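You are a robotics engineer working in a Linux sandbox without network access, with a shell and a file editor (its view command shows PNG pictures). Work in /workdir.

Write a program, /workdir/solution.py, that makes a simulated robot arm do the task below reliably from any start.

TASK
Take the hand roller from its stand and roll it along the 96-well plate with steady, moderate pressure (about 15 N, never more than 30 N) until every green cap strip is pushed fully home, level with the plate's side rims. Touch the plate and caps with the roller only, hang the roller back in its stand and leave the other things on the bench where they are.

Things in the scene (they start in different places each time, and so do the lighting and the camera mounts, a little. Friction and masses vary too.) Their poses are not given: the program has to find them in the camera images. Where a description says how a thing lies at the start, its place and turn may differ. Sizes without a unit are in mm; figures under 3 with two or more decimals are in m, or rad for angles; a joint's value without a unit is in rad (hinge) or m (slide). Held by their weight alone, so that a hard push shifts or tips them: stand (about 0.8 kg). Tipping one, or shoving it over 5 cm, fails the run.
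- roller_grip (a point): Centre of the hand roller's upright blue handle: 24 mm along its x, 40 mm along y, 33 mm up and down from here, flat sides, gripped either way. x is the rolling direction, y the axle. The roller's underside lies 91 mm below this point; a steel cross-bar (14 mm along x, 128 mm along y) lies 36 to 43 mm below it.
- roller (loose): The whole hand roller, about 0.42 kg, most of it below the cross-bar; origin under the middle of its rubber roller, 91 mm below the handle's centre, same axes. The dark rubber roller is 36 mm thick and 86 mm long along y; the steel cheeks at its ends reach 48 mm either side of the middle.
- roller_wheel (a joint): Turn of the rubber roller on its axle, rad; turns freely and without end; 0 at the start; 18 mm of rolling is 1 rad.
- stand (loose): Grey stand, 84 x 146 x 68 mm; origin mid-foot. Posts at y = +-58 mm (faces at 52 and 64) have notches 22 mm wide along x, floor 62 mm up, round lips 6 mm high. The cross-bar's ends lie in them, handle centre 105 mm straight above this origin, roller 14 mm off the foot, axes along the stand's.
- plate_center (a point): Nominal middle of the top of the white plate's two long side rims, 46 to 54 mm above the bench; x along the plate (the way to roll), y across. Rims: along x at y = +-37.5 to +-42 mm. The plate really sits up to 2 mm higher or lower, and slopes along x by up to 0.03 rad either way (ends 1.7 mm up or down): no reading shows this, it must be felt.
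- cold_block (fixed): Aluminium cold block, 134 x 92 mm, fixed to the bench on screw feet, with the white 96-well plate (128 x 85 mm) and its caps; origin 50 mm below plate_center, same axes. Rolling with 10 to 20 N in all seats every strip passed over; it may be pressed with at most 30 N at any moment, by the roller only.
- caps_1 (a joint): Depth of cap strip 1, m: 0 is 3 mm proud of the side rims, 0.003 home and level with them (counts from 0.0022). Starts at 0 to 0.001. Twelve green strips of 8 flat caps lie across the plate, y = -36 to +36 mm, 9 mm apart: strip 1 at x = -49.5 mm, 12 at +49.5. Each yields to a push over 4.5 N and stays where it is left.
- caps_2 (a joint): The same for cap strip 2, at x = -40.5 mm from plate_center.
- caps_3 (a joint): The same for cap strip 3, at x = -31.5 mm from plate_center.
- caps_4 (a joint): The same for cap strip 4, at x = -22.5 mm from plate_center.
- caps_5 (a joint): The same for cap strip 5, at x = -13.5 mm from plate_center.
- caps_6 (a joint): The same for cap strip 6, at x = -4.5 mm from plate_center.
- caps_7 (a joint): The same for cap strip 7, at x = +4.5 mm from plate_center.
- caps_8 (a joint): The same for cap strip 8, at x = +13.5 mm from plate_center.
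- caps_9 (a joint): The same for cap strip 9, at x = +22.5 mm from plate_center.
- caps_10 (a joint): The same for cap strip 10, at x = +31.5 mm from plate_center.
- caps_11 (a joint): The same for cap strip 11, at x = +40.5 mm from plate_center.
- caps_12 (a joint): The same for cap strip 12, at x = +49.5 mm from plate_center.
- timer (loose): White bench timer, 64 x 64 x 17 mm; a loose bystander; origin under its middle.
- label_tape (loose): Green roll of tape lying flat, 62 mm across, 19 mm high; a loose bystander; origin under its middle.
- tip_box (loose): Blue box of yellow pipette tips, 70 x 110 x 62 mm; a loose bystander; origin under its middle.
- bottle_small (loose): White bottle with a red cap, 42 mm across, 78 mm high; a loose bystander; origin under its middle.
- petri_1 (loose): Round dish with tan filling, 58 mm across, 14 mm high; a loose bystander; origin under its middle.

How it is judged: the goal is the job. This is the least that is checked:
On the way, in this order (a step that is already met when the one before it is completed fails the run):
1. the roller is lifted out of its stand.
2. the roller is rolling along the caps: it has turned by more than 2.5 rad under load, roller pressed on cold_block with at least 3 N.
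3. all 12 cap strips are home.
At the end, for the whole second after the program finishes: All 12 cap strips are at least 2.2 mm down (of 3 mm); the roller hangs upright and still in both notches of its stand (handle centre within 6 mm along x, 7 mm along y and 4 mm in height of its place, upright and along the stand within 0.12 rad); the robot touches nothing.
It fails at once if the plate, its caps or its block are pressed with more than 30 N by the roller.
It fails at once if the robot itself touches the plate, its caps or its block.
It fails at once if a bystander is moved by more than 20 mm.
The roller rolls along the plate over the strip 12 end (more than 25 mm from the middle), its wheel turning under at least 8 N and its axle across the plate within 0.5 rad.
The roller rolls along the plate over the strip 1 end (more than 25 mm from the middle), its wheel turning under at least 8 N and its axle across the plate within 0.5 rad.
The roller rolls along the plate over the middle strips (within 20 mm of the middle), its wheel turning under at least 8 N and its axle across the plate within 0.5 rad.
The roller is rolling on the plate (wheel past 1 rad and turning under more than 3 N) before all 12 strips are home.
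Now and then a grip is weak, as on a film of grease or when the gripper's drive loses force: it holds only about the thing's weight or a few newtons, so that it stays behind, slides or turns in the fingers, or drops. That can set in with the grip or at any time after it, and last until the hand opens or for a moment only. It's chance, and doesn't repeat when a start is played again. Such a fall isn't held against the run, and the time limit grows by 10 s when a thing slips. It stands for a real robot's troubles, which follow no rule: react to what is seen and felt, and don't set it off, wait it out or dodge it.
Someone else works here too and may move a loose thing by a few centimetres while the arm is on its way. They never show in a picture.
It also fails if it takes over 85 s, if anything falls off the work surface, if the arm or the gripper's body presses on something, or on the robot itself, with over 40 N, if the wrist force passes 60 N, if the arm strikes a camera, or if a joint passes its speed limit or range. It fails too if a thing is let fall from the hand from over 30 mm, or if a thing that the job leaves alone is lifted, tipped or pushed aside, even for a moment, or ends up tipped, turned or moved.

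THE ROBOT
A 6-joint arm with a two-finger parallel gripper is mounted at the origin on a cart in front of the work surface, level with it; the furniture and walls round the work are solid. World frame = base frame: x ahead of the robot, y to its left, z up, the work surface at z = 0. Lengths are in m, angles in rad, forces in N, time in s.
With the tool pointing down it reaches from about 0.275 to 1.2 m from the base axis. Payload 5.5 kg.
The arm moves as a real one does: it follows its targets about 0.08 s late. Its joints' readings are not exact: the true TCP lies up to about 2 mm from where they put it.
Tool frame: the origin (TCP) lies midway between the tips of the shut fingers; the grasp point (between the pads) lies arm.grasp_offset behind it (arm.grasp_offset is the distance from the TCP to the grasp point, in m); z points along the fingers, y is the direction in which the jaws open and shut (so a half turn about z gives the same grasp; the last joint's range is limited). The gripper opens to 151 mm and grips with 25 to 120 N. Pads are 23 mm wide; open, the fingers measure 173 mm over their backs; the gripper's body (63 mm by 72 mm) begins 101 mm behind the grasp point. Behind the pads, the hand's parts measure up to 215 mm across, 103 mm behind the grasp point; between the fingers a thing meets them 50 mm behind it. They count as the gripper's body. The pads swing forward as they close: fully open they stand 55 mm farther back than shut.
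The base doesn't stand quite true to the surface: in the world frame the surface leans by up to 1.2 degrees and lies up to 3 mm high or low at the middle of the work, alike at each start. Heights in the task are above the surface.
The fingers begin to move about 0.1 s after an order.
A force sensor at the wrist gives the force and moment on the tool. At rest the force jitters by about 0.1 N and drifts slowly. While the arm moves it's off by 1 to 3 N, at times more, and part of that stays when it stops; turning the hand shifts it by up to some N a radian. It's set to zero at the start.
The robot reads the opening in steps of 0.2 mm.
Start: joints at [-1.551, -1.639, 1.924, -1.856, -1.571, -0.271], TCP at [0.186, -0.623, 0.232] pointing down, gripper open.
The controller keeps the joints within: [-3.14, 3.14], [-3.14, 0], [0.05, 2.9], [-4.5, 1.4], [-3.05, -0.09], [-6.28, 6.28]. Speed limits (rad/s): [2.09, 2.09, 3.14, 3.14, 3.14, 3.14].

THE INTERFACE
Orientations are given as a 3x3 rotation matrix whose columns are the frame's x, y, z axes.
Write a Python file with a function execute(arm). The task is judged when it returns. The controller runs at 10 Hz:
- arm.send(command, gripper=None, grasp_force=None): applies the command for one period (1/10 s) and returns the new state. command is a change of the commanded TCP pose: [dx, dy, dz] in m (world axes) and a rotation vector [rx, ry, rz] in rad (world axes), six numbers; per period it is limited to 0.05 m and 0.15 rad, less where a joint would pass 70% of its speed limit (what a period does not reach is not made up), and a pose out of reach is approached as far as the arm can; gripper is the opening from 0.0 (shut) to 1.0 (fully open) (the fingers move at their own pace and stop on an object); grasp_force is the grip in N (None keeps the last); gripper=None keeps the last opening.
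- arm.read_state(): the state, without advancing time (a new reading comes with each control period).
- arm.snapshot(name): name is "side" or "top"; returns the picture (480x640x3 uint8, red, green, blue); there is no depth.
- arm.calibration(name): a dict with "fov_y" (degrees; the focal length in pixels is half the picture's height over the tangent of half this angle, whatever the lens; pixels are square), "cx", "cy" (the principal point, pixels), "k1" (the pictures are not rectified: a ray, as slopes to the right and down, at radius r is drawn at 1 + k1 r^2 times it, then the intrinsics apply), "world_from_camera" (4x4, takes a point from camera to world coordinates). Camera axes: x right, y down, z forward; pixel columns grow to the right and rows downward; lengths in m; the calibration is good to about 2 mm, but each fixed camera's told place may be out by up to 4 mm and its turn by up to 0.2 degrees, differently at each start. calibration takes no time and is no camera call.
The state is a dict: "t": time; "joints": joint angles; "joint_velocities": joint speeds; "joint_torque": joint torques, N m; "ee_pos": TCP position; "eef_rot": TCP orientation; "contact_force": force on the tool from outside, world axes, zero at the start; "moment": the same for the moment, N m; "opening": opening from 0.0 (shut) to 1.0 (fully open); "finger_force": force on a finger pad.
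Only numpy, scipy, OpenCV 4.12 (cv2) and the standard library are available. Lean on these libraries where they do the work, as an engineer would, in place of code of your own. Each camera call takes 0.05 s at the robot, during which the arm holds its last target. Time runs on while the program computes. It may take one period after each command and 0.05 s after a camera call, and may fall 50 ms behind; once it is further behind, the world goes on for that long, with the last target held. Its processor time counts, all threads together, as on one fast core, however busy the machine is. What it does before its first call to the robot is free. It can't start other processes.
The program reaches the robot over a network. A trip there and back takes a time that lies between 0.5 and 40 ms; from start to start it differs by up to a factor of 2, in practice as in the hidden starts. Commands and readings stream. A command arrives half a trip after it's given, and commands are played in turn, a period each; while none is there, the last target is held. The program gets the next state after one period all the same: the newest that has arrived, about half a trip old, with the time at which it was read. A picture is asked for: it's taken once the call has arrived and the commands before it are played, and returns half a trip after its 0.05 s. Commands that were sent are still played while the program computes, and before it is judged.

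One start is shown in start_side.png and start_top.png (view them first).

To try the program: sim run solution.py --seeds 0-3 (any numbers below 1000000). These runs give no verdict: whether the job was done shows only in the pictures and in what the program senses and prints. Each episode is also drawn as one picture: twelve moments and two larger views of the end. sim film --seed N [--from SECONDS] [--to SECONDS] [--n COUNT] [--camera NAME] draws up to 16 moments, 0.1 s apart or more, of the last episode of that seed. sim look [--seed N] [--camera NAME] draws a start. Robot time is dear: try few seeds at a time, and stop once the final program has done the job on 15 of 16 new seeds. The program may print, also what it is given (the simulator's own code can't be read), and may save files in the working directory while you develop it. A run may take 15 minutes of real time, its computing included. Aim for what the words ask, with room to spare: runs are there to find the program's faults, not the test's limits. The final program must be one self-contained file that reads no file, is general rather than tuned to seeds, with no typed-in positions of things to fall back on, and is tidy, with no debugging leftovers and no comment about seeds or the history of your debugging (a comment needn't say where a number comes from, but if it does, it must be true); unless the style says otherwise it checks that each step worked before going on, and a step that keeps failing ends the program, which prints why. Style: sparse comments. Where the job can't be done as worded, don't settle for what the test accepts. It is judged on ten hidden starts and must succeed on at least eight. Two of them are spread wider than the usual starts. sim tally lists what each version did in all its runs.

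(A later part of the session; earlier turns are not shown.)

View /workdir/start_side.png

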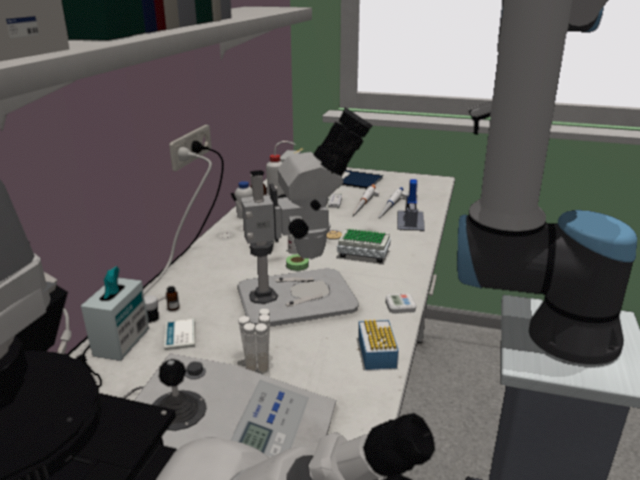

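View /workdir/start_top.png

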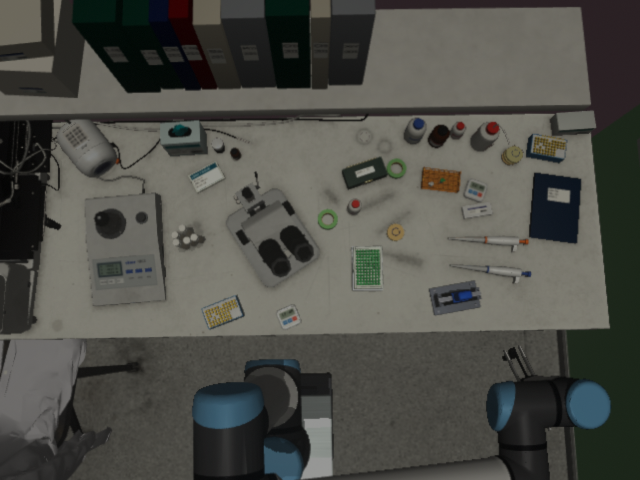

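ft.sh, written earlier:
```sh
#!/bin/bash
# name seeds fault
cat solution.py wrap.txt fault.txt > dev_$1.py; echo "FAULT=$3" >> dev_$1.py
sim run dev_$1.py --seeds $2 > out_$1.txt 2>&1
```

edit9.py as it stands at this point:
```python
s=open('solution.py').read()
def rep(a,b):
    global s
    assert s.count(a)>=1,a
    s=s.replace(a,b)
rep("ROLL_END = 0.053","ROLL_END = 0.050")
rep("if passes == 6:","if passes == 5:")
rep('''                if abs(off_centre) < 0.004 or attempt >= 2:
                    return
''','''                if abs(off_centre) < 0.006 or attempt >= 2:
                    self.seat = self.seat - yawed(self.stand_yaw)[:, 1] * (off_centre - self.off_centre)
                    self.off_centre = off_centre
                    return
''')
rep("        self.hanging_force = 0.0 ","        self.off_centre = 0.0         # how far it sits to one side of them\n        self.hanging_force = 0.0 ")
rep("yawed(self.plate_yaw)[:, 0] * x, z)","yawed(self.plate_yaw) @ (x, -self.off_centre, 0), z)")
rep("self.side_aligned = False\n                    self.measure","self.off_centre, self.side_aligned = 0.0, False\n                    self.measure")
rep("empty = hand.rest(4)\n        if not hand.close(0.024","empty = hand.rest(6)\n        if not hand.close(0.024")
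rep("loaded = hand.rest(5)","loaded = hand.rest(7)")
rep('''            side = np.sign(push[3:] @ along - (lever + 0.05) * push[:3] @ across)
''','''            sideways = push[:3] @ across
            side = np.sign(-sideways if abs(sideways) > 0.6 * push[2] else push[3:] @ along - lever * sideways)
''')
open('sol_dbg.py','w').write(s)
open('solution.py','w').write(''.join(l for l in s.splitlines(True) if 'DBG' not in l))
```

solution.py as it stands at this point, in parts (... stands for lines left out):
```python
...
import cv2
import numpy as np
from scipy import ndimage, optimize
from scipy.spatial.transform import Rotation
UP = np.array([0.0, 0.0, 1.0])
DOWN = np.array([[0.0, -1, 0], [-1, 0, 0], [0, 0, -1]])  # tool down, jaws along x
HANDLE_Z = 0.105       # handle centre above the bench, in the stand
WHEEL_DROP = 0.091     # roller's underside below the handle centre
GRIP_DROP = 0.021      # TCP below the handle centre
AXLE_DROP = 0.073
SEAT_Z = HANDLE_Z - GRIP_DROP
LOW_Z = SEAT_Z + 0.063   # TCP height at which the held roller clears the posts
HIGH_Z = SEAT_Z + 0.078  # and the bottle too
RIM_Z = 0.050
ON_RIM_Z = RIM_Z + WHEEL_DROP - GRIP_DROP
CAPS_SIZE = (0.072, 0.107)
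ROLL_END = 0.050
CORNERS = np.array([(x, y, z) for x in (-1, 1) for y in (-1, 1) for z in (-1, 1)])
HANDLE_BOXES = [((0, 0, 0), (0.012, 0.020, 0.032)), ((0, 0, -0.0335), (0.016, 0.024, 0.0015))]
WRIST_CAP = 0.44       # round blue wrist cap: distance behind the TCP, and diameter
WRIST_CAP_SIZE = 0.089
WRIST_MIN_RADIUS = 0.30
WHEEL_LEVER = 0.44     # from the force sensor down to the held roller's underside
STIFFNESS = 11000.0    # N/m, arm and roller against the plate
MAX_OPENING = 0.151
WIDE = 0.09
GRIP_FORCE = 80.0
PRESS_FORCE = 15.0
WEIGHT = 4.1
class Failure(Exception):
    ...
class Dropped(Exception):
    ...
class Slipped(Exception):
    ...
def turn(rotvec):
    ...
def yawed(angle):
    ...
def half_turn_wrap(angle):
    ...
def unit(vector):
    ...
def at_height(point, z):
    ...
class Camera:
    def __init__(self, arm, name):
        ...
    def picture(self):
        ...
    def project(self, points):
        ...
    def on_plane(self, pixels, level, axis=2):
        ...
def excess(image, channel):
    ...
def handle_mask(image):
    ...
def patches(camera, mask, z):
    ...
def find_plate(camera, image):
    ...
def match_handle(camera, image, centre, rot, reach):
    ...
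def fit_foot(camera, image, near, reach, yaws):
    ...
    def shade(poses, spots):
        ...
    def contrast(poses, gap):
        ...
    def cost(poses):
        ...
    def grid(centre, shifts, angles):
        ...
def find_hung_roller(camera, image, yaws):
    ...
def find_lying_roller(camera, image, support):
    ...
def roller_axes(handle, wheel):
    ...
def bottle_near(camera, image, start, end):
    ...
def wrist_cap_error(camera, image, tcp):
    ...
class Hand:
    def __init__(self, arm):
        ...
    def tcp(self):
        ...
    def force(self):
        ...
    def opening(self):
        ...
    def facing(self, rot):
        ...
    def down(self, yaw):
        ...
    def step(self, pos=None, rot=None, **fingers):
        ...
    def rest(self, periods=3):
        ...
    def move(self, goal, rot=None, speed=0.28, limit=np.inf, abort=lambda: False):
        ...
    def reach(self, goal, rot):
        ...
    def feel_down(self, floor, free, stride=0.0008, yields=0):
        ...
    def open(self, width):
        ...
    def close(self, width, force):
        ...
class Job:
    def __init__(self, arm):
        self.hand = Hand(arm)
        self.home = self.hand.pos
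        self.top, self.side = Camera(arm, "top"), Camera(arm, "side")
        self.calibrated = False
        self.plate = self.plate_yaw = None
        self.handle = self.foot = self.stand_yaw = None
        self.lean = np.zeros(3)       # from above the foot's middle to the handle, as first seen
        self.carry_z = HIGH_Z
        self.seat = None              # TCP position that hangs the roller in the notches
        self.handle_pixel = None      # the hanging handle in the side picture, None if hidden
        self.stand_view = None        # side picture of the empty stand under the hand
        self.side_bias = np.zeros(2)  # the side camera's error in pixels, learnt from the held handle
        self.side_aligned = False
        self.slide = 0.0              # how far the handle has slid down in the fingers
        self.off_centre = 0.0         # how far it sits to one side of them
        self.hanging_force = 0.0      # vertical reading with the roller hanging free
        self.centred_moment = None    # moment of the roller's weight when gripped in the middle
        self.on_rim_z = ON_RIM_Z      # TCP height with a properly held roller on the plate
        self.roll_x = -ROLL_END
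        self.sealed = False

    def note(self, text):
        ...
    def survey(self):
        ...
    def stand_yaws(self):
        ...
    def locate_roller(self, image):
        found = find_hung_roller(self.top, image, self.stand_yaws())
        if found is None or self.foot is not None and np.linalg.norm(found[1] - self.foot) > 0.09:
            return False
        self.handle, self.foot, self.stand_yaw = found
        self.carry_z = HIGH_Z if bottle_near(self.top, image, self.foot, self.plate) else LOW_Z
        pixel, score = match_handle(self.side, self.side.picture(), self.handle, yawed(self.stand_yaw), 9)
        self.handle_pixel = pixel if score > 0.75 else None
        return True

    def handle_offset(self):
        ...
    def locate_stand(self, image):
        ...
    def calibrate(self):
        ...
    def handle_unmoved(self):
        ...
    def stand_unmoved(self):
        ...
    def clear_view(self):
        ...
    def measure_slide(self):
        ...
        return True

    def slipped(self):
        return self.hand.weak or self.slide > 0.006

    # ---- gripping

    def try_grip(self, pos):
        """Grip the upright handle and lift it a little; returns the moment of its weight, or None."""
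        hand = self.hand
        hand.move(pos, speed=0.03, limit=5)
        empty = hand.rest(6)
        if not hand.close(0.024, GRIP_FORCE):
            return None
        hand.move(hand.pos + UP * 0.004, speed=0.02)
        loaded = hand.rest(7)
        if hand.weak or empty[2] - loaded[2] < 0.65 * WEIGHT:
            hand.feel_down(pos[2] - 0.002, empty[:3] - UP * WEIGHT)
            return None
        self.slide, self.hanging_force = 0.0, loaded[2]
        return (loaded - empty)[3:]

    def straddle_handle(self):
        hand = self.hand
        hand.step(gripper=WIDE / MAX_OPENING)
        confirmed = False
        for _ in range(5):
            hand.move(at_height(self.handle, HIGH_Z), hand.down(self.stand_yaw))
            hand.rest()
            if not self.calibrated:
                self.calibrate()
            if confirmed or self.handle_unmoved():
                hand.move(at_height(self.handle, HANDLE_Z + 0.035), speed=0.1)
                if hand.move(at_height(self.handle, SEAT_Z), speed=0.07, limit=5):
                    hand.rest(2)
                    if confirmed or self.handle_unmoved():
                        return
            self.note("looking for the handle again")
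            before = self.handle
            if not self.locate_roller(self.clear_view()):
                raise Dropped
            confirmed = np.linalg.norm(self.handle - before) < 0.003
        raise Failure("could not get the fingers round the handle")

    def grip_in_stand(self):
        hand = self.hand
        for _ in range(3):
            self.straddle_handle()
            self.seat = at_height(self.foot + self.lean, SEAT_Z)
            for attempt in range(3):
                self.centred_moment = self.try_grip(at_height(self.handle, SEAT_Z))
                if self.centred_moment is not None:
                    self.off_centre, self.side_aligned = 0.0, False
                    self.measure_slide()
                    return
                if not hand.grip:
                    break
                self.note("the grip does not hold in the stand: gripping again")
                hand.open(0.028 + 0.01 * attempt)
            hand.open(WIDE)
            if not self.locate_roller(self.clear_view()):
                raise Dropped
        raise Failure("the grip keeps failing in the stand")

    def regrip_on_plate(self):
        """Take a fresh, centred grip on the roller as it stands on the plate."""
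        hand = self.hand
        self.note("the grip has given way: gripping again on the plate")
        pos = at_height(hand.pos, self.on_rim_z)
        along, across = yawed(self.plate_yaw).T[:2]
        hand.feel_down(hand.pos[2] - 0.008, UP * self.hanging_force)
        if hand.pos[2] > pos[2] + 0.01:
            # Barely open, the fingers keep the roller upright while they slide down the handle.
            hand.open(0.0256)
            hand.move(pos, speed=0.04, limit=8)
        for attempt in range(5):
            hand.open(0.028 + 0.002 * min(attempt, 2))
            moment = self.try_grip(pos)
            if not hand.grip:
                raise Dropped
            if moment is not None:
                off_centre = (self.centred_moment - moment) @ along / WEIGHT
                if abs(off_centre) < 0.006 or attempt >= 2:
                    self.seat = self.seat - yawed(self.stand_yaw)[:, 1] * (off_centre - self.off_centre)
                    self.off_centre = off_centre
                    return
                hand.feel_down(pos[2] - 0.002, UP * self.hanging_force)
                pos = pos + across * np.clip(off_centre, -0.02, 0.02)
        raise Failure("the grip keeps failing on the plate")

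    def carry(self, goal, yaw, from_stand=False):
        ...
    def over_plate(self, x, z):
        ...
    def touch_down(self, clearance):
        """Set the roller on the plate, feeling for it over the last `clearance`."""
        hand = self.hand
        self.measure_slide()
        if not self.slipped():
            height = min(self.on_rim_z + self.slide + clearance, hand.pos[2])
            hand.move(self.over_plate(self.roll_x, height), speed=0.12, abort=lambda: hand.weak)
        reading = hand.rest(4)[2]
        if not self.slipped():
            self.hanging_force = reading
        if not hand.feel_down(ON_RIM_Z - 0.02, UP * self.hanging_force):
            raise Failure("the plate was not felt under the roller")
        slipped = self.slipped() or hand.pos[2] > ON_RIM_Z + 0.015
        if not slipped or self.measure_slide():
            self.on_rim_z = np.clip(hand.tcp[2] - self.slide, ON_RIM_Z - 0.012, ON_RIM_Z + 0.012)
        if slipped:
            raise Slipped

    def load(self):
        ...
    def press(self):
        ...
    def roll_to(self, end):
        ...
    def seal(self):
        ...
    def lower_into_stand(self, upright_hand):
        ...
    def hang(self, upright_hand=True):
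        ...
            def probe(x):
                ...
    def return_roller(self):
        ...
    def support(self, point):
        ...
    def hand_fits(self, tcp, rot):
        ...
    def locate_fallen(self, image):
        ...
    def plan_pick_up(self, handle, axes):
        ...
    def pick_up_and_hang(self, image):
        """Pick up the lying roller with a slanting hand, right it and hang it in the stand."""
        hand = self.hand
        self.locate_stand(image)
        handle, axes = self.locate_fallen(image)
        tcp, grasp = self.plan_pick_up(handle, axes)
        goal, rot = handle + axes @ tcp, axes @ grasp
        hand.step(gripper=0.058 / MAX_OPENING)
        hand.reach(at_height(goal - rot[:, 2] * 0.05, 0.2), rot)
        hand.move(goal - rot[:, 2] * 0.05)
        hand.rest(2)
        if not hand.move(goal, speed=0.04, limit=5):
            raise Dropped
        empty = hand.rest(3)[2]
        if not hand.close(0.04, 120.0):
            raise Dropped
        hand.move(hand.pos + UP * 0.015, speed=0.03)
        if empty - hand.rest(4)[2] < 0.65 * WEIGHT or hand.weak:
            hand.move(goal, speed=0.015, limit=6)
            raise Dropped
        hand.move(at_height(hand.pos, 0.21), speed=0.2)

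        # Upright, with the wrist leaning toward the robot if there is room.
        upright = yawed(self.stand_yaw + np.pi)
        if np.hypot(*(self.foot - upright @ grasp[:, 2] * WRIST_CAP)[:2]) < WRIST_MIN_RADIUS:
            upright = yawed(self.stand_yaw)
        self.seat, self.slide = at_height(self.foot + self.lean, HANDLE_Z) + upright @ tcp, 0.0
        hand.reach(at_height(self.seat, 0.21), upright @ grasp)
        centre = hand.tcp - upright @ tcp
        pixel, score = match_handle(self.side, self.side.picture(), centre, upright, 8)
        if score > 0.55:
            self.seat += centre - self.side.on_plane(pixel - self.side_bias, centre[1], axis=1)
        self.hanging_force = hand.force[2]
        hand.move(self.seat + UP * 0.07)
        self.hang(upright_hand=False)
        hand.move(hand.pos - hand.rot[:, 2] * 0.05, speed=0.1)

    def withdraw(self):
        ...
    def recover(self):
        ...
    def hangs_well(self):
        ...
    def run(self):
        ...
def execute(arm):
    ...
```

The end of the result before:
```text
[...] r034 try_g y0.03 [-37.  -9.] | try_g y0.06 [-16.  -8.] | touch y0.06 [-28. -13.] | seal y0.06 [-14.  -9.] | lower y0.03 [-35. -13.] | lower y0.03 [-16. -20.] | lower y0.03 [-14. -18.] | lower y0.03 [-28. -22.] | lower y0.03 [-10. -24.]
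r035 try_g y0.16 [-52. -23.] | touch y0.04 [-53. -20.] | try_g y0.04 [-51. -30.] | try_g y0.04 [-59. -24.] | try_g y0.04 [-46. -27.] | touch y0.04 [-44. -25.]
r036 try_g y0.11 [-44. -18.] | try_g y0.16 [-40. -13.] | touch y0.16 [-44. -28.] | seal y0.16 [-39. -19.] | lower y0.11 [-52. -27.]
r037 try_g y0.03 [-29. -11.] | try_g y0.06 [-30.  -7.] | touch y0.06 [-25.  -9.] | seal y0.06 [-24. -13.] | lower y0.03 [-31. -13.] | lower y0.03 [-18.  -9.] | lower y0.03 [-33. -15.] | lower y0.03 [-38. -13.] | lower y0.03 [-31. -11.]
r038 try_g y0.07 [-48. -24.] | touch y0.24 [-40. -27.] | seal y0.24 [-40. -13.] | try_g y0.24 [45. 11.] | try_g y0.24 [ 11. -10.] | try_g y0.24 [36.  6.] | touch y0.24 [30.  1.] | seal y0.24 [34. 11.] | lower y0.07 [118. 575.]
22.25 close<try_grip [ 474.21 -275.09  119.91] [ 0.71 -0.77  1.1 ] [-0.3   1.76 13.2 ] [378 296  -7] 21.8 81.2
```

```bash
cd /workdir; cat > edit11.py <<'E'
s=open('sol_dbg.py').read()
def rep(a,b):
    global s
    assert s.count(a)>=1,a
    s=s.replace(a,b)
def between(a,b,new):
    global s
    i=s.index(a); j=s.index(b,i); s=s[:i]+new+s[j:]
between("    def try_grip","    def straddle_handle",'''    def try_grip(self, pos, unloaded=-np.inf):
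        """Grip the upright handle and lift it a little; returns the force and moment if the roller hangs."""
        hand = self.hand
        hand.move(pos, speed=0.03, limit=5)
        empty = hand.rest(4)
        if not hand.close(0.024, GRIP_FORCE):
            return None
        hand.move(hand.pos + UP * 0.004, speed=0.02)
        loaded = hand.rest(7)
        self.note(f"DBG grip {loaded - empty} {hand.state['finger_force']:.0f}")
        if hand.weak or max(empty[2], unloaded) - loaded[2] < 0.65 * WEIGHT:
            hand.feel_down(pos[2] - 0.002, empty[:3] - UP * WEIGHT)
            return None
        self.slide = 0.0
        return loaded

''')
rep('''                self.centred_moment = self.try_grip(at_height(self.handle, SEAT_Z))
                if self.centred_moment is not None:
                    self.off_centre, self.side_aligned = 0.0, False
''','''                loaded = self.try_grip(at_height(self.handle, SEAT_Z))
                if loaded is not None:
                    self.hanging, self.off_centre, self.side_aligned = loaded, 0.0, False
''')
between("            moment = self.try_grip(pos)","        raise Failure(\"the grip keeps failing on the plate",'''            loaded = self.try_grip(pos, self.hanging[2] + WEIGHT)
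            if not hand.grip:
                raise Dropped
            if loaded is None:
                continue
            off_centre = self.off_centre + (self.hanging - loaded)[3:] @ along / WEIGHT
            off_centre = np.clip(off_centre, -0.02, 0.02) if abs(off_centre) > 0.0025 else 0.0
            self.note(f"DBG off centre {off_centre * 1e3:.1f}")
            if abs(off_centre) < 0.007 or attempt >= 3:
                self.seat = self.seat - yawed(self.stand_yaw)[:, 1] * (off_centre - self.off_centre)
                self.hanging, self.off_centre = loaded, off_centre
                return
            hand.feel_down(pos[2] - 0.002, loaded)
            pos = pos + across * off_centre
''')
rep("hand.open(0.028 + 0.002 * min(attempt, 2))","hand.open(0.028)")
between("        self.hanging_force = 0.0 ","        self.on_rim_z = ON","        self.hanging = np.zeros(6)    # force and moment reading with the roller hanging free\n")
rep('''        reading = hand.rest(4)[2]
        if not self.slipped():
            self.hanging_force = reading
''','''        reading = hand.rest(6)
        if not self.slipped():
            self.hanging = reading
''')
rep("        self.hanging_force = hand.force[2]\n","        self.hanging = hand.rest(2)\n")
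rep("UP * self.hanging_force","self.hanging")
rep("self.hanging_force","self.hanging[2]")
open('sol_dbg.py','w').write(s)
open('solution.py','w').write(''.join(l for l in s.splitlines(True) if 'DBG' not in l))
E
python3 edit11.py; grep -n "centred_moment\|hanging_force" solution.py
./ft.sh B 44 "('move<carry<seal',7,.0243,999)" & ./ft.sh F 46 "('press<seal',5,.0243,999)" & ./ft.sh A 47 "('roll_to',118,.0243,999)" & wait; cat out_[BFA].txt | grep -v -e ends -e unmoved
```

```text
seed 47: ran (42.74 s, 0.13 s of it while the program computed)
  peaks (forces smoothed over 0.04 s; joint_speed as a share of its limit): {'wrist_N': 13.42, 'joint_speed': 0.25}
  printed:
      0.0 s: DBG handle [ 0.489  -0.3863  0.105 ] off [-0.9685  1.9844] yaw -0.188 side 0.88
      2.7 s: DBG cap [ 0.0016  0.0039 -0.    ]
      7.2 s: DBG grip [ 0.2727 -0.2472 -4.5996 -0.0482 -0.0422  0.0034] 80
      7.2 s: DBG slide -0.0
      8.1 s: DBG slide 0.0
      9.5 s: DBG slide -0.8
     12.7 s: DBG touch 0.0016
     19.6 s: pass at 13.7 to 17.5 N, largest bump 1.57 N
    INJECT 25.35
     25.4 s: pass at 13.6 to 15.5 N, largest bump 0.07 N
     25.8 s: the grip has given way: gripping again on the plate
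     28.2 s: DBG grip [-0.3899 -0.0983 -4.6828 -0.0498  0.0056  0.0038] 80
     28.2 s: DBG off centre 0.0
     28.4 s: DBG slide -0.0
     30.4 s: DBG touch -0.0004
     31.6 s: DBG slide 0.1
     32.9 s: DBG standdiff 0.003
     32.9 s: DBG slide 0.2
     38.5 s: DBG lowered 0.9 [ 0.5562 -0.4391  4.6295 -0.121  -0.1568  0.0146] [0.  0.  0.8]
     41.1 s: DBG handle [ 0.4893 -0.3906  0.105 ] off [ 1.8935 -0.0141] yaw -0.188 side 0.89
     41.1 s: all strips are home and the roller hangs in its stand
    /workdir/logs/r040_112.pkl
seed 47 drawn, picture: /workdir/pics/film_54_47.png
1 run
seed 44: ran (60.07 s, 0.06 s of it while the program computed)
  peaks (forces smoothed over 0.04 s; joint_speed as a share of its limit): {'wrist_N': 13.18, 'joint_speed': 0.2}
  printed:
      0.0 s: DBG handle [ 0.4375 -0.5229  0.105 ] off [-0.618   0.9997] yaw 0.071 side 0.92
      2.1 s: DBG cap [0.0041 0.0018 0.    ]
      6.6 s: DBG grip [ 0.089  -0.501  -3.9066 -0.0478 -0.0107 -0.0058] 80
      6.6 s: DBG slide 0.0
      7.5 s: DBG slide -0.4
      9.3 s: DBG slide -1.0
     12.9 s: DBG touch -0.0028
     19.6 s: pass at 12.8 to 16.4 N, largest bump 1.81 N
     25.5 s: pass at 14.5 to 16.0 N, largest bump 0.12 N
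     26.8 s: DBG slide -1.2
    INJECT 27.0167
     27.2 s: the grip has given way on the way
     28.2 s: DBG slide 20.1
     29.1 s: DBG touch 0.0270
     29.1 s: DBG slide 20.2
     29.1 s: the grip has given way: gripping again on the plate
     32.6 s: DBG grip [ 0.0941  0.1275 -3.6733  0.0407  0.0024  0.002 ] 80
     32.6 s: DBG off centre -20.0
     36.4 s: DBG grip [-0.1617 -1.0014 -4.6242 -0.2947 -0.0233 -0.0094] 73
     36.4 s: DBG off centre -10.3
     39.8 s: DBG grip [-0.0642  0.2911 -4.0702 -0.0601 -0.0089  0.0072] 80
     39.8 s: DBG off centre 3.4
     40.0 s: DBG slide 10.8
     41.8 s: DBG touch 0.0070
     41.8 s: DBG slide 11.3
     41.8 s: the grip has given way: gripping again on the plate
     44.9 s: DBG grip [-0.0363  0.1706 -4.4479 -0.0643 -0.0011  0.0092] 80
     44.9 s: DBG off centre 3.3
     45.1 s: DBG slide 0.4
     47.5 s: DBG touch -0.0045
     48.7 s: DBG slide 0.5
     50.3 s: DBG standdiff 0.006
     50.3 s: DBG slide 0.4
     55.9 s: DBG lowered 0.7 [-0.76    1.8887  9.2132  0.7133  0.3628  0.0084] [0.  0.  0.4]
     58.5 s: DBG handle [ 0.4352 -0.5243  0.105 ] off [2.3709 0.3079] yaw 0.081 side 0.91
     58.5 s: all strips are home and the roller hangs in its stand
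    /workdir/logs/r041_784.pkl
seed 44 drawn, picture: /workdir/pics/film_53_44.png
1 run
seed 46: ran (42.39 s, 0.06 s of it while the program computed)
  peaks (forces smoothed over 0.04 s; joint_speed as a share of its limit): {'wrist_N': 14.4, 'joint_speed': 0.2}
  printed:
      0.0 s: DBG handle [ 0.443  -0.5446  0.105 ] off [-1.7389  1.8317] yaw 0.158 side 0.91
      2.1 s: DBG cap [ 0.0012 -0.0016 -0.    ]
      6.6 s: DBG grip [-0.2119  0.0192 -4.4472 -0.0477 -0.0258 -0.0036] 80
      6.6 s: DBG slide 0.0
      7.5 s: DBG slide -1.4
      9.3 s: DBG slide -2.4
     12.8 s: DBG touch -0.0012
    INJECT 13.15
     13.3 s: the grip has given way: gripping again on the plate
     15.8 s: DBG grip [ 0.0814  0.0814 -3.9275 -0.013  -0.0714 -0.003 ] 81
     15.8 s: DBG off centre 0.0
     15.9 s: DBG slide 1.7
     18.0 s: DBG touch -0.0018
     24.1 s: pass at 13.8 to 17.8 N, largest bump 1.88 N
     30.0 s: pass at 12.8 to 15.4 N, largest bump 0.10 N
     31.2 s: DBG slide 2.0
     32.9 s: DBG standdiff 0.000
     32.9 s: DBG slide 0.6
     38.2 s: DBG lowered 2.9 [-0.3848  0.3072  8.8286  0.168   0.0097  0.0058] [0.  0.  2.4]
     40.8 s: DBG handle [ 0.4442 -0.542   0.105 ] off [3.3059 0.2889] yaw 0.148 side 0.90
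     40.8 s: all strips are home and the roller hangs in its stand
    /workdir/logs/r039_719.pkl
seed 46 drawn, picture: /workdir/pics/film_55_46.png
1 run
```

```bash
cd /workdir; cat > edit12.py <<'E'
s=open('sol_dbg.py').read()
def rep(a,b):
    global s
    assert s.count(a)>=1,a
    s=s.replace(a,b)
rep("if not slipped or self.measure_slide():","if not slipped or (not hand.weak and self.measure_slide()):")
rep("pos = at_height(hand.pos, self.on_rim_z)","pos = at_height(hand.pos, self.on_rim_z + 0.001)")
rep("if found is None or self.foot is not None and np.linalg.norm(found[1] - self.foot) > 0.09:","if found is None or (self.foot is not None and np.linalg.norm(found[1] - self.foot) > 0.09):")
open('sol_dbg.py','w').write(s)
open('solution.py','w').write(''.join(l for l in s.splitlines(True) if 'DBG' not in l))
E
python3 edit12.py; python3 -m pyflakes solution.py; awk 'length>120' solution.py; sed -n '461,545p;812,900p' solution.py; sim run solution.py --seeds 100-107 > f1.txt; grep -v drawn f1.txt
```

```text
        """Top picture with the arm beside the stand."""
        hand = self.hand
        hand.move(at_height(hand.pos, max(hand.pos[2], HIGH_Z)))
        hand.move(at_height(self.foot, HIGH_Z + 0.015) - (0, 0.17, 0))
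        hand.rest(2)
        return self.top.picture()

    def measure_slide(self):
        """Update self.slide from where the side camera sees the handle; returns whether it saw all of it."""
        centre, image = self.hand.tcp + UP * GRIP_DROP, self.side.picture()
        pixel, score = match_handle(self.side, image, centre - UP * 0.018, self.hand.rot @ DOWN, 17)
        error = pixel - self.side.project(centre)
        ends = self.side.project(centre + np.outer((0.033, -0.037), UP)) + error
        if score < 0.7 or ndimage.map_coordinates(excess(image, 2), ends.T[::-1], order=1).min() < 15:
            return False
        if not self.side_aligned:
            if self.hand.weak:
                return False
            self.side_bias, self.side_aligned = error, True
        slide = centre[2] - self.side.on_plane(pixel - self.side_bias, centre[1], axis=1)[2]
        self.slide = slide if self.hand.weak or not -0.0045 < slide < 0.003 else 0.0
        return True

    def slipped(self):
        return self.hand.weak or self.slide > 0.006

    # ---- gripping

    def try_grip(self, pos, unloaded=-np.inf):
        """Grip the upright handle and lift it a little; returns the force and moment if the roller hangs."""
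        hand = self.hand
        hand.move(pos, speed=0.03, limit=5)
        empty = hand.rest(4)
        if not hand.close(0.024, GRIP_FORCE):
            return None
        hand.move(hand.pos + UP * 0.004, speed=0.02)
        loaded = hand.rest(7)
        if hand.weak or max(empty[2], unloaded) - loaded[2] < 0.65 * WEIGHT:
            hand.feel_down(pos[2] - 0.002, empty[:3] - UP * WEIGHT)
            return None
        self.slide = 0.0
        return loaded

    def straddle_handle(self):
        hand = self.hand
        hand.step(gripper=WIDE / MAX_OPENING)
        confirmed = False
        for _ in range(5):
            hand.move(at_height(self.handle, HIGH_Z), hand.down(self.stand_yaw))
            hand.rest()
            if not self.calibrated:
                self.calibrate()
            if confirmed or self.handle_unmoved():
                hand.move(at_height(self.handle, HANDLE_Z + 0.035), speed=0.1)
                if hand.move(at_height(self.handle, SEAT_Z), speed=0.07, limit=5):
                    hand.rest(2)
                    if confirmed or self.handle_unmoved():
                        return
            self.note("looking for the handle again")
            before = self.handle
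            if not self.locate_roller(self.clear_view()):
                raise Dropped
            confirmed = np.linalg.norm(self.handle - before) < 0.003
        raise Failure("could not get the fingers round the handle")

    def grip_in_stand(self):
        hand = self.hand
        for _ in range(3):
            self.straddle_handle()
            self.seat = at_height(self.foot + self.lean, SEAT_Z)
            for attempt in range(3):
                loaded = self.try_grip(at_height(self.handle, SEAT_Z))
                if loaded is not None:
                    self.hanging, self.off_centre, self.side_aligned = loaded, 0.0, False
                    self.measure_slide()
                    return
                if not hand.grip:
                    break
                self.note("the grip does not hold in the stand: gripping again")
                hand.open(0.028 + 0.01 * attempt)
            hand.open(WIDE)
            if not self.locate_roller(self.clear_view()):
                raise Dropped
        raise Failure("the grip keeps failing in the stand")

        if np.hypot(*(self.foot - upright @ grasp[:, 2] * WRIST_CAP)[:2]) < WRIST_MIN_RADIUS:
            upright = yawed(self.stand_yaw)
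        self.seat, self.slide = at_height(self.foot + self.lean, HANDLE_Z) + upright @ tcp, 0.0
        hand.reach(at_height(self.seat, 0.21), upright @ grasp)
        centre = hand.tcp - upright @ tcp
        pixel, score = match_handle(self.side, self.side.picture(), centre, upright, 8)
        if score > 0.55:
            self.seat += centre - self.side.on_plane(pixel - self.side_bias, centre[1], axis=1)
        self.hanging = hand.rest(2)
        hand.move(self.seat + UP * 0.07)
        self.hang(upright_hand=False)
        hand.move(hand.pos - hand.rot[:, 2] * 0.05, speed=0.1)

    def withdraw(self):
        """Let go and return to the starting place; returns a top picture of the whole bench."""
        hand = self.hand
        if hand.opening > 0.015:
            hand.open(max(hand.opening, 0.05))
        hand.move(at_height(hand.pos, self.home[2]), speed=0.2)
        hand.reach(self.home, hand.down(0.0))
        return self.top.picture()

    def recover(self):
        """Find the roller, and bring it back to its stand if it is not there."""
        attempts = 0
        while not self.locate_roller(image := self.withdraw()):
            if attempts == 3:
                raise Failure("the fallen roller could not be brought back to its stand")
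            attempts += 1
            self.note("picking up the fallen roller")
            try:
                self.pick_up_and_hang(image)
            except Dropped:
                self.note("the roller was not held")

    # ---- the whole job

    def hangs_well(self):
        return (np.abs(self.handle_offset()) < (0.0055, 0.006)).all()

    def run(self):
        self.survey()
        for _ in range(5):
            try:
                self.grip_in_stand()
                rolling = not self.sealed and self.carry(self.plate, self.plate_yaw, True)
                if rolling:
                    self.seal()
                    self.return_roller()
                else:
                    self.measure_slide()
                    self.hang()
                if not self.locate_roller(self.clear_view()):
                    raise Dropped
                if rolling and not self.sealed:
                    raise Failure("some strips still stand proud after repeated passes")
            except Dropped:
                self.note("the roller is out of the hand")
                self.recover()
            if self.sealed and self.hangs_well():
                self.note("all strips are home and the roller hangs in its stand")
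                return
        raise Failure("the roller keeps slipping or hanging askew")


def execute(arm):
    try:
        Job(arm).run()
    except Failure as failure:
        print(f"Stopped: {failure}.")
seed 100: ran (38.15 s)
  peaks (forces smoothed over 0.04 s; joint_speed as a share of its limit): {'wrist_N': 13.77, 'joint_speed': 0.23}
  printed:
     20.0 s: pass at 13.8 to 16.5 N, largest bump 1.58 N
     25.9 s: pass at 14.3 to 15.7 N, largest bump 0.11 N
     36.7 s: all strips are home and the roller hangs in its stand
seed 101: ran (37.17 s, 0.07 s of it while the program computed)
  peaks (forces smoothed over 0.04 s; joint_speed as a share of its limit): {'wrist_N': 12.28, 'joint_speed': 0.25}
  printed:
     19.1 s: pass at 13.4 to 16.4 N, largest bump 1.60 N
     25.0 s: pass at 14.5 to 15.9 N, largest bump 0.11 N
     35.7 s: all strips are home and the roller hangs in its stand
seed 102: ran (37.56 s, 0.05 s of it while the program computed)
  peaks (forces smoothed over 0.04 s; joint_speed as a share of its limit): {'wrist_N': 13.61, 'joint_speed': 0.25}
  printed:
     19.4 s: pass at 13.8 to 16.8 N, largest bump 1.72 N
     25.3 s: pass at 14.0 to 15.5 N, largest bump 0.12 N
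     36.1 s: all strips are home and the roller hangs in its stand
seed 103: ran (37.99 s)
  peaks (forces smoothed over 0.04 s; joint_speed as a share of its limit): {'wrist_N': 13.43, 'joint_speed': 0.21}
  printed:
     19.8 s: pass at 13.8 to 17.2 N, largest bump 1.76 N
     25.7 s: pass at 13.1 to 15.4 N, largest bump 0.09 N
     36.6 s: all strips are home and the roller hangs in its stand
seed 104: ran (38.78 s)
  peaks (forces smoothed over 0.04 s; joint_speed as a share of its limit): {'wrist_N': 12.41, 'joint_speed': 0.2}
  printed:
     20.4 s: pass at 13.6 to 16.8 N, largest bump 1.45 N
     26.3 s: pass at 14.5 to 15.6 N, largest bump 0.10 N
     37.3 s: all strips are home and the roller hangs in its stand
seed 105: ran (38.78 s)
  peaks (forces smoothed over 0.04 s; joint_speed as a share of its limit): {'wrist_N': 14.13, 'joint_speed': 0.27}
  printed:
     20.1 s: pass at 13.8 to 17.6 N, largest bump 1.38 N
     26.0 s: pass at 12.9 to 15.4 N, largest bump 0.08 N
     37.3 s: all strips are home and the roller hangs in its stand
seed 106: ran (38.4 s, 0.07 s of it while the program computed)
  peaks (forces smoothed over 0.04 s; joint_speed as a share of its limit): {'wrist_N': 13.79, 'joint_speed': 0.27}
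  printed:
     20.0 s: pass at 13.6 to 18.0 N, largest bump 1.65 N
     25.9 s: pass at 12.9 to 15.7 N, largest bump 0.09 N
     37.0 s: all strips are home and the roller hangs in its stand
seed 107: ran (37.91 s)
  peaks (forces smoothed over 0.04 s; joint_speed as a share of its limit): {'wrist_N': 13.8, 'joint_speed': 0.2}
  printed:
     19.5 s: pass at 13.7 to 17.2 N, largest bump 1.92 N
     25.4 s: pass at 12.9 to 15.4 N, largest bump 0.09 N
     36.5 s: all strips are home and the roller hangs in its stand
8 run
```

```bash
cd /workdir; sim run solution.py --seeds 108-115 > f2.txt; cat f2.txt; sim tally | tail -4
```

```text
seed 108: ran (38.75 s)
  peaks (forces smoothed over 0.04 s; joint_speed as a share of its limit): {'wrist_N': 14.74, 'joint_speed': 0.2}
  printed:
     20.5 s: pass at 13.5 to 18.1 N, largest bump 1.59 N
     26.4 s: pass at 12.9 to 15.5 N, largest bump 0.10 N
     37.3 s: all strips are home and the roller hangs in its stand
seed 109: ran (38.0 s, 0.07 s of it while the program computed)
  peaks (forces smoothed over 0.04 s; joint_speed as a share of its limit): {'wrist_N': 14.27, 'joint_speed': 0.22}
  printed:
     19.9 s: pass at 13.6 to 17.7 N, largest bump 1.77 N
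     25.8 s: pass at 13.4 to 15.5 N, largest bump 0.08 N
     36.6 s: all strips are home and the roller hangs in its stand
seed 110: ran (37.44 s)
  peaks (forces smoothed over 0.04 s; joint_speed as a share of its limit): {'wrist_N': 12.37, 'joint_speed': 0.21}
  printed:
     19.3 s: pass at 13.0 to 16.4 N, largest bump 1.50 N
     25.2 s: pass at 14.4 to 15.9 N, largest bump 0.10 N
     36.0 s: all strips are home and the roller hangs in its stand
seed 111: ran (37.48 s, 0.07 s of it while the program computed)
  peaks (forces smoothed over 0.04 s; joint_speed as a share of its limit): {'wrist_N': 13.95, 'joint_speed': 0.26}
  printed:
     19.3 s: pass at 13.8 to 17.5 N, largest bump 1.79 N
     25.2 s: pass at 13.1 to 15.4 N, largest bump 0.07 N
     36.0 s: all strips are home and the roller hangs in its stand
seed 112: ran (38.85 s)
  peaks (forces smoothed over 0.04 s; joint_speed as a share of its limit): {'wrist_N': 13.47, 'joint_speed': 0.24}
  printed:
     20.5 s: pass at 13.4 to 17.9 N, largest bump 1.89 N
     26.4 s: pass at 13.8 to 15.4 N, largest bump 0.10 N
     37.4 s: all strips are home and the roller hangs in its stand
seed 113: ran (38.34 s, 0.11 s of it while the program computed)
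  peaks (forces smoothed over 0.04 s; joint_speed as a share of its limit): {'wrist_N': 12.69, 'joint_speed': 0.22}
  printed:
     20.0 s: pass at 12.9 to 16.4 N, largest bump 1.57 N
     25.9 s: pass at 14.7 to 16.1 N, largest bump 0.10 N
     36.9 s: all strips are home and the roller hangs in its stand
seed 114: ran (37.9 s, 0.05 s of it while the program computed)
  peaks (forces smoothed over 0.04 s; joint_speed as a share of its limit): {'wrist_N': 13.07, 'joint_speed': 0.29}
  printed:
     19.5 s: pass at 13.6 to 16.8 N, largest bump 1.81 N
     25.4 s: pass at 14.2 to 15.7 N, largest bump 0.08 N
     36.4 s: all strips are home and the roller hangs in its stand
seed 115: ran (39.21 s, 0.14 s of it while the program computed)
  peaks (forces smoothed over 0.04 s; joint_speed as a share of its limit): {'wrist_N': 13.52, 'joint_speed': 0.22}
  printed:
     20.9 s: pass at 13.8 to 17.3 N, largest bump 1.75 N
     26.8 s: pass at 13.2 to 15.3 N, largest bump 0.10 N
     37.7 s: all strips are home and the roller hangs in its stand
seed 108 drawn, picture: /workdir/pics/film_71_108.png
seed 109 drawn, picture: /workdir/pics/film_71_109.png
seed 110 drawn, picture: /workdir/pics/film_71_110.png
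seed 111 drawn, picture: /workdir/pics/film_71_111.png
seed 112 drawn, picture: /workdir/pics/film_71_112.png
seed 113 drawn, picture: /workdir/pics/film_71_113.png
seed 114 drawn, picture: /workdir/pics/film_71_114.png
seed 115 drawn, picture: /workdir/pics/film_71_115.png
8 run
version 30, dev_F.py: 1 runs, on seeds 46; peak wrist force 14 N, highest fall 0 mm, largest shift of a thing to be left alone 0 mm
version 31, dev_A.py: 1 runs, on seeds 47; peak wrist force 13 N, highest fall 0 mm, largest shift of a thing to be left alone 0 mm
version 32, dev_B.py: 1 runs, on seeds 44; peak wrist force 13 N, highest fall 6 mm, largest shift of a thing to be left alone 0 mm
version 33, solution.py as it stands: 16 runs, on seeds 100-115; peak wrist force 15 N, highest fall 0 mm, largest shift of a thing to be left alone 0 mm
```

View /workdir/pics/film_71_114.png

```bash
cd /workdir; sim tally; grep -n -i "dbg\|seed\|open(['\"]" solution.py; python3 -c "
import cv2,numpy as np,glob
T=[]
for s in range(100,116):
    im=cv2.imread(glob.glob('pics/film_*_%d.png'%s)[0]); T.append(cv2.resize(im[860:1000,300:500],None,fx=2,fy=2,interpolation=cv2.INTER_CUBIC))
cv2.imwrite('t.png',np.vstack([np.hstack(T[i:i+4]) for i in range(0,16,4)]))"
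```

View /workdir/t.png

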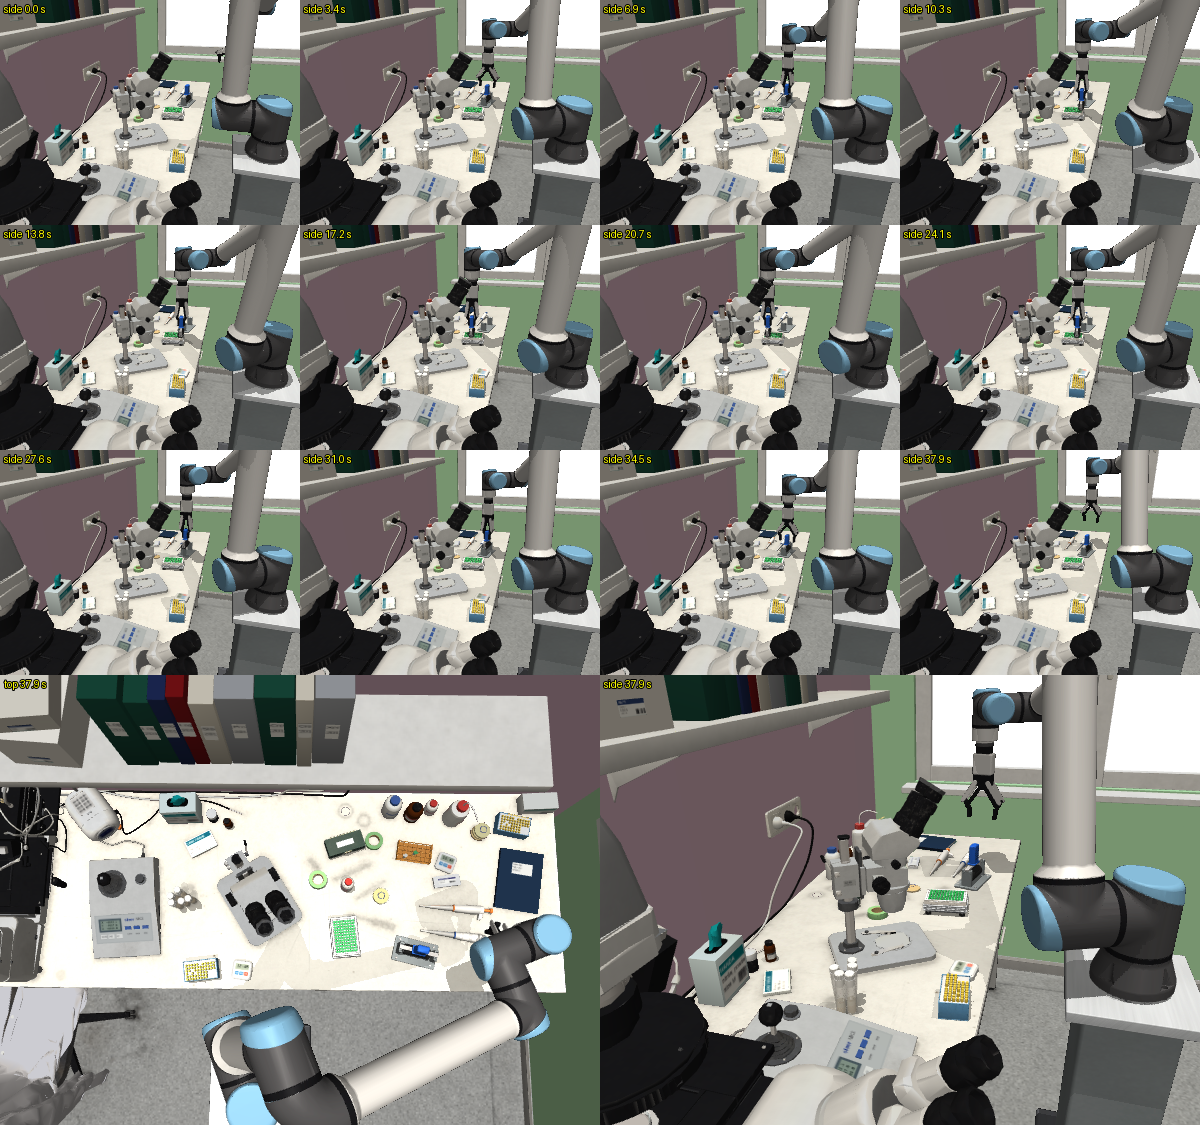

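```text
versions 1-21: 44 runs
version 22, dev_O.py: 1 runs, on seeds 43; peak wrist force 13 N, highest fall 0 mm, largest shift of a thing to be left alone 0 mm
version 23, dev_N.py: 1 runs, on seeds 41; peak wrist force 14 N, highest fall 0 mm, largest shift of a thing to be left alone 0 mm
version 24, dev_M.py: 1 runs, on seeds 42; peak wrist force 17 N, highest fall 0 mm, largest shift of a thing to be left alone 0 mm
version 25, dev_B.py: 1 runs, on seeds 22; peak wrist force 14 N, highest fall 0 mm, largest shift of a thing to be left alone 0 mm
version 26, dev_F.py: 1 runs, on seeds 46; peak wrist force 28 N, highest fall 0 mm, largest shift of a thing to be left alone 0 mm
version 27, dev_D.py: 1 runs, on seeds 45; peak wrist force 14 N, highest fall 1 mm, largest shift of a thing to be left alone 0 mm
version 28, dev_A.py: 1 runs, on seeds 22; peak wrist force 17 N, highest fall 0 mm, largest shift of a thing to be left alone 0 mm
version 29, dev_B.py: 1 runs, on seeds 44; peak wrist force 15 N, highest fall 2 mm, largest shift of a thing to be left alone 0 mm
version 30, dev_F.py: 1 runs, on seeds 46; peak wrist force 14 N, highest fall 0 mm, largest shift of a thing to be left alone 0 mm
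version 31, dev_A.py: 1 runs, on seeds 47; peak wrist force 13 N, highest fall 0 mm, largest shift of a thing to be left alone 0 mm
version 32, dev_B.py: 1 runs, on seeds 44; peak wrist force 13 N, highest fall 6 mm, largest shift of a thing to be left alone 0 mm
version 33, solution.py as it stands: 16 runs, on seeds 100-115; peak wrist force 15 N, highest fall 0 mm, largest shift of a thing to be left alone 0 mm
```

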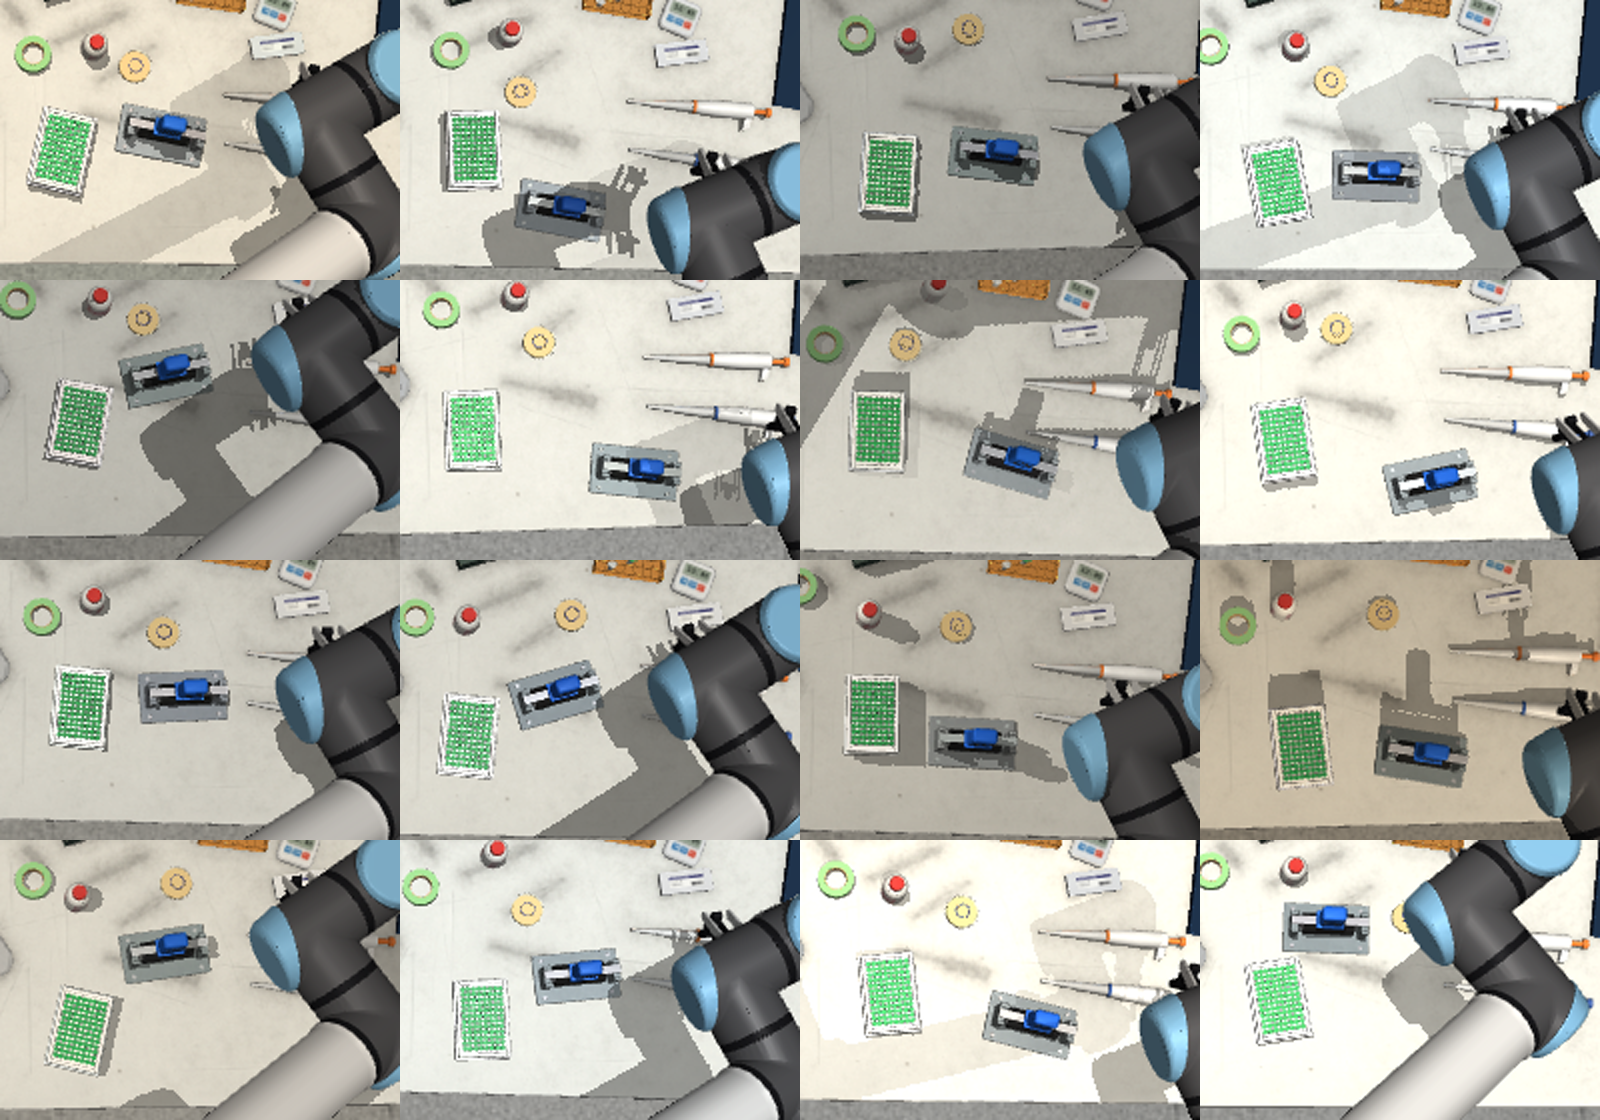

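```bash
cd /workdir; sed -i 's/cat sol_dbg.py/cat solution.py/' ft.sh; ./ft.sh A 23 "('move<carry<run',11,.0243,5)" & ./ft.sh B 6 "('move<carry<run',13,.0243,5)" & wait; cat out_[AB].txt; sim tally | tail -3
```

```text
seed 23: ran (74.74 s, 0.3 s of it while the program computed)
  peaks (forces smoothed over 0.04 s; joint_speed as a share of its limit): {'wrist_N': 13.17, 'joint_speed': 0.37}
  printed:
    INJECT 8.0833
      8.3 s: the grip has given way on the way
      8.8 s: the roller is out of the hand
     11.8 s: picking up the fallen roller
     56.0 s: pass at 13.5 to 16.7 N, largest bump 1.94 N
     61.9 s: pass at 14.5 to 15.6 N, largest bump 0.09 N
     73.2 s: all strips are home and the roller hangs in its stand
    /workdir/logs/r043_971.pkl
seed 23 drawn, picture: /workdir/pics/film_72_23.png
1 run
seed 6: ran (14.04 s, 0.4 s of it while the program computed)
  peaks (forces smoothed over 0.04 s; joint_speed as a share of its limit): {'wrist_N': 7.12, 'joint_speed': 0.28}
  printed:
    INJECT 8.3333
      8.5 s: the grip has given way on the way
      9.0 s: the roller is out of the hand
     12.2 s: picking up the fallen roller
    Stopped: the roller has fallen and is not to be seen lying flat.
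    /workdir/logs/r042_120.pkl
seed 6 drawn, picture: /workdir/pics/film_73_6.png
1 run
version 33, solution.py as it stands: 16 runs, on seeds 100-115; peak wrist force 15 N, highest fall 0 mm, largest shift of a thing to be left alone 0 mm
version 34, dev_B.py: 1 runs, on seeds 6; peak wrist force 7 N, highest fall 32 mm, largest shift of a thing to be left alone 0 mm
version 35, dev_A.py: 1 runs, on seeds 23; peak wrist force 13 N, highest fall 10 mm, largest shift of a thing to be left alone 0 mm
```

View /workdir/pics/film_73_6.png

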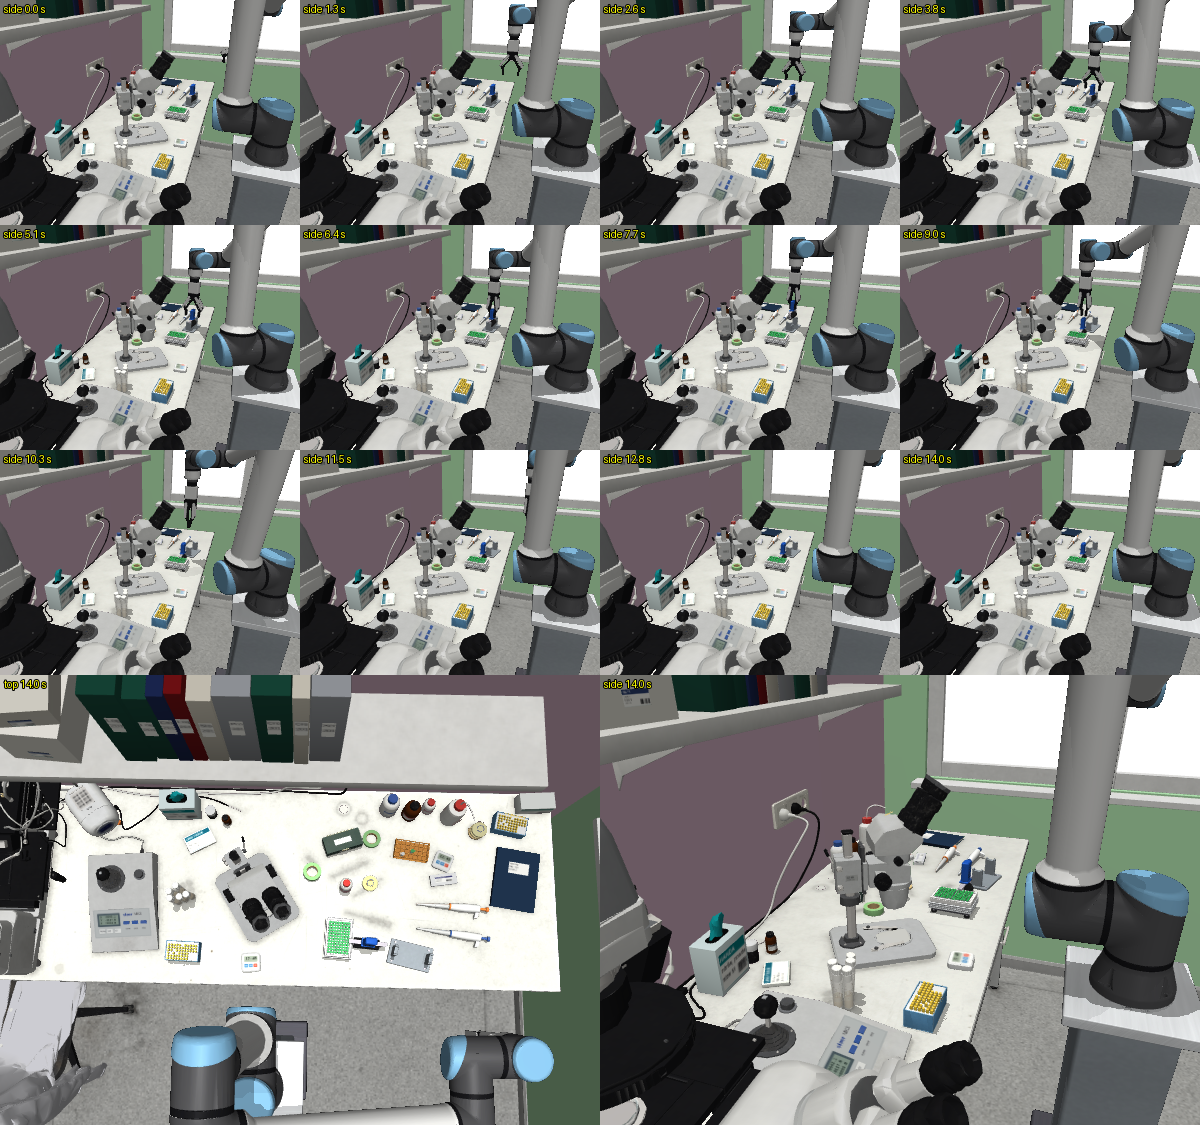

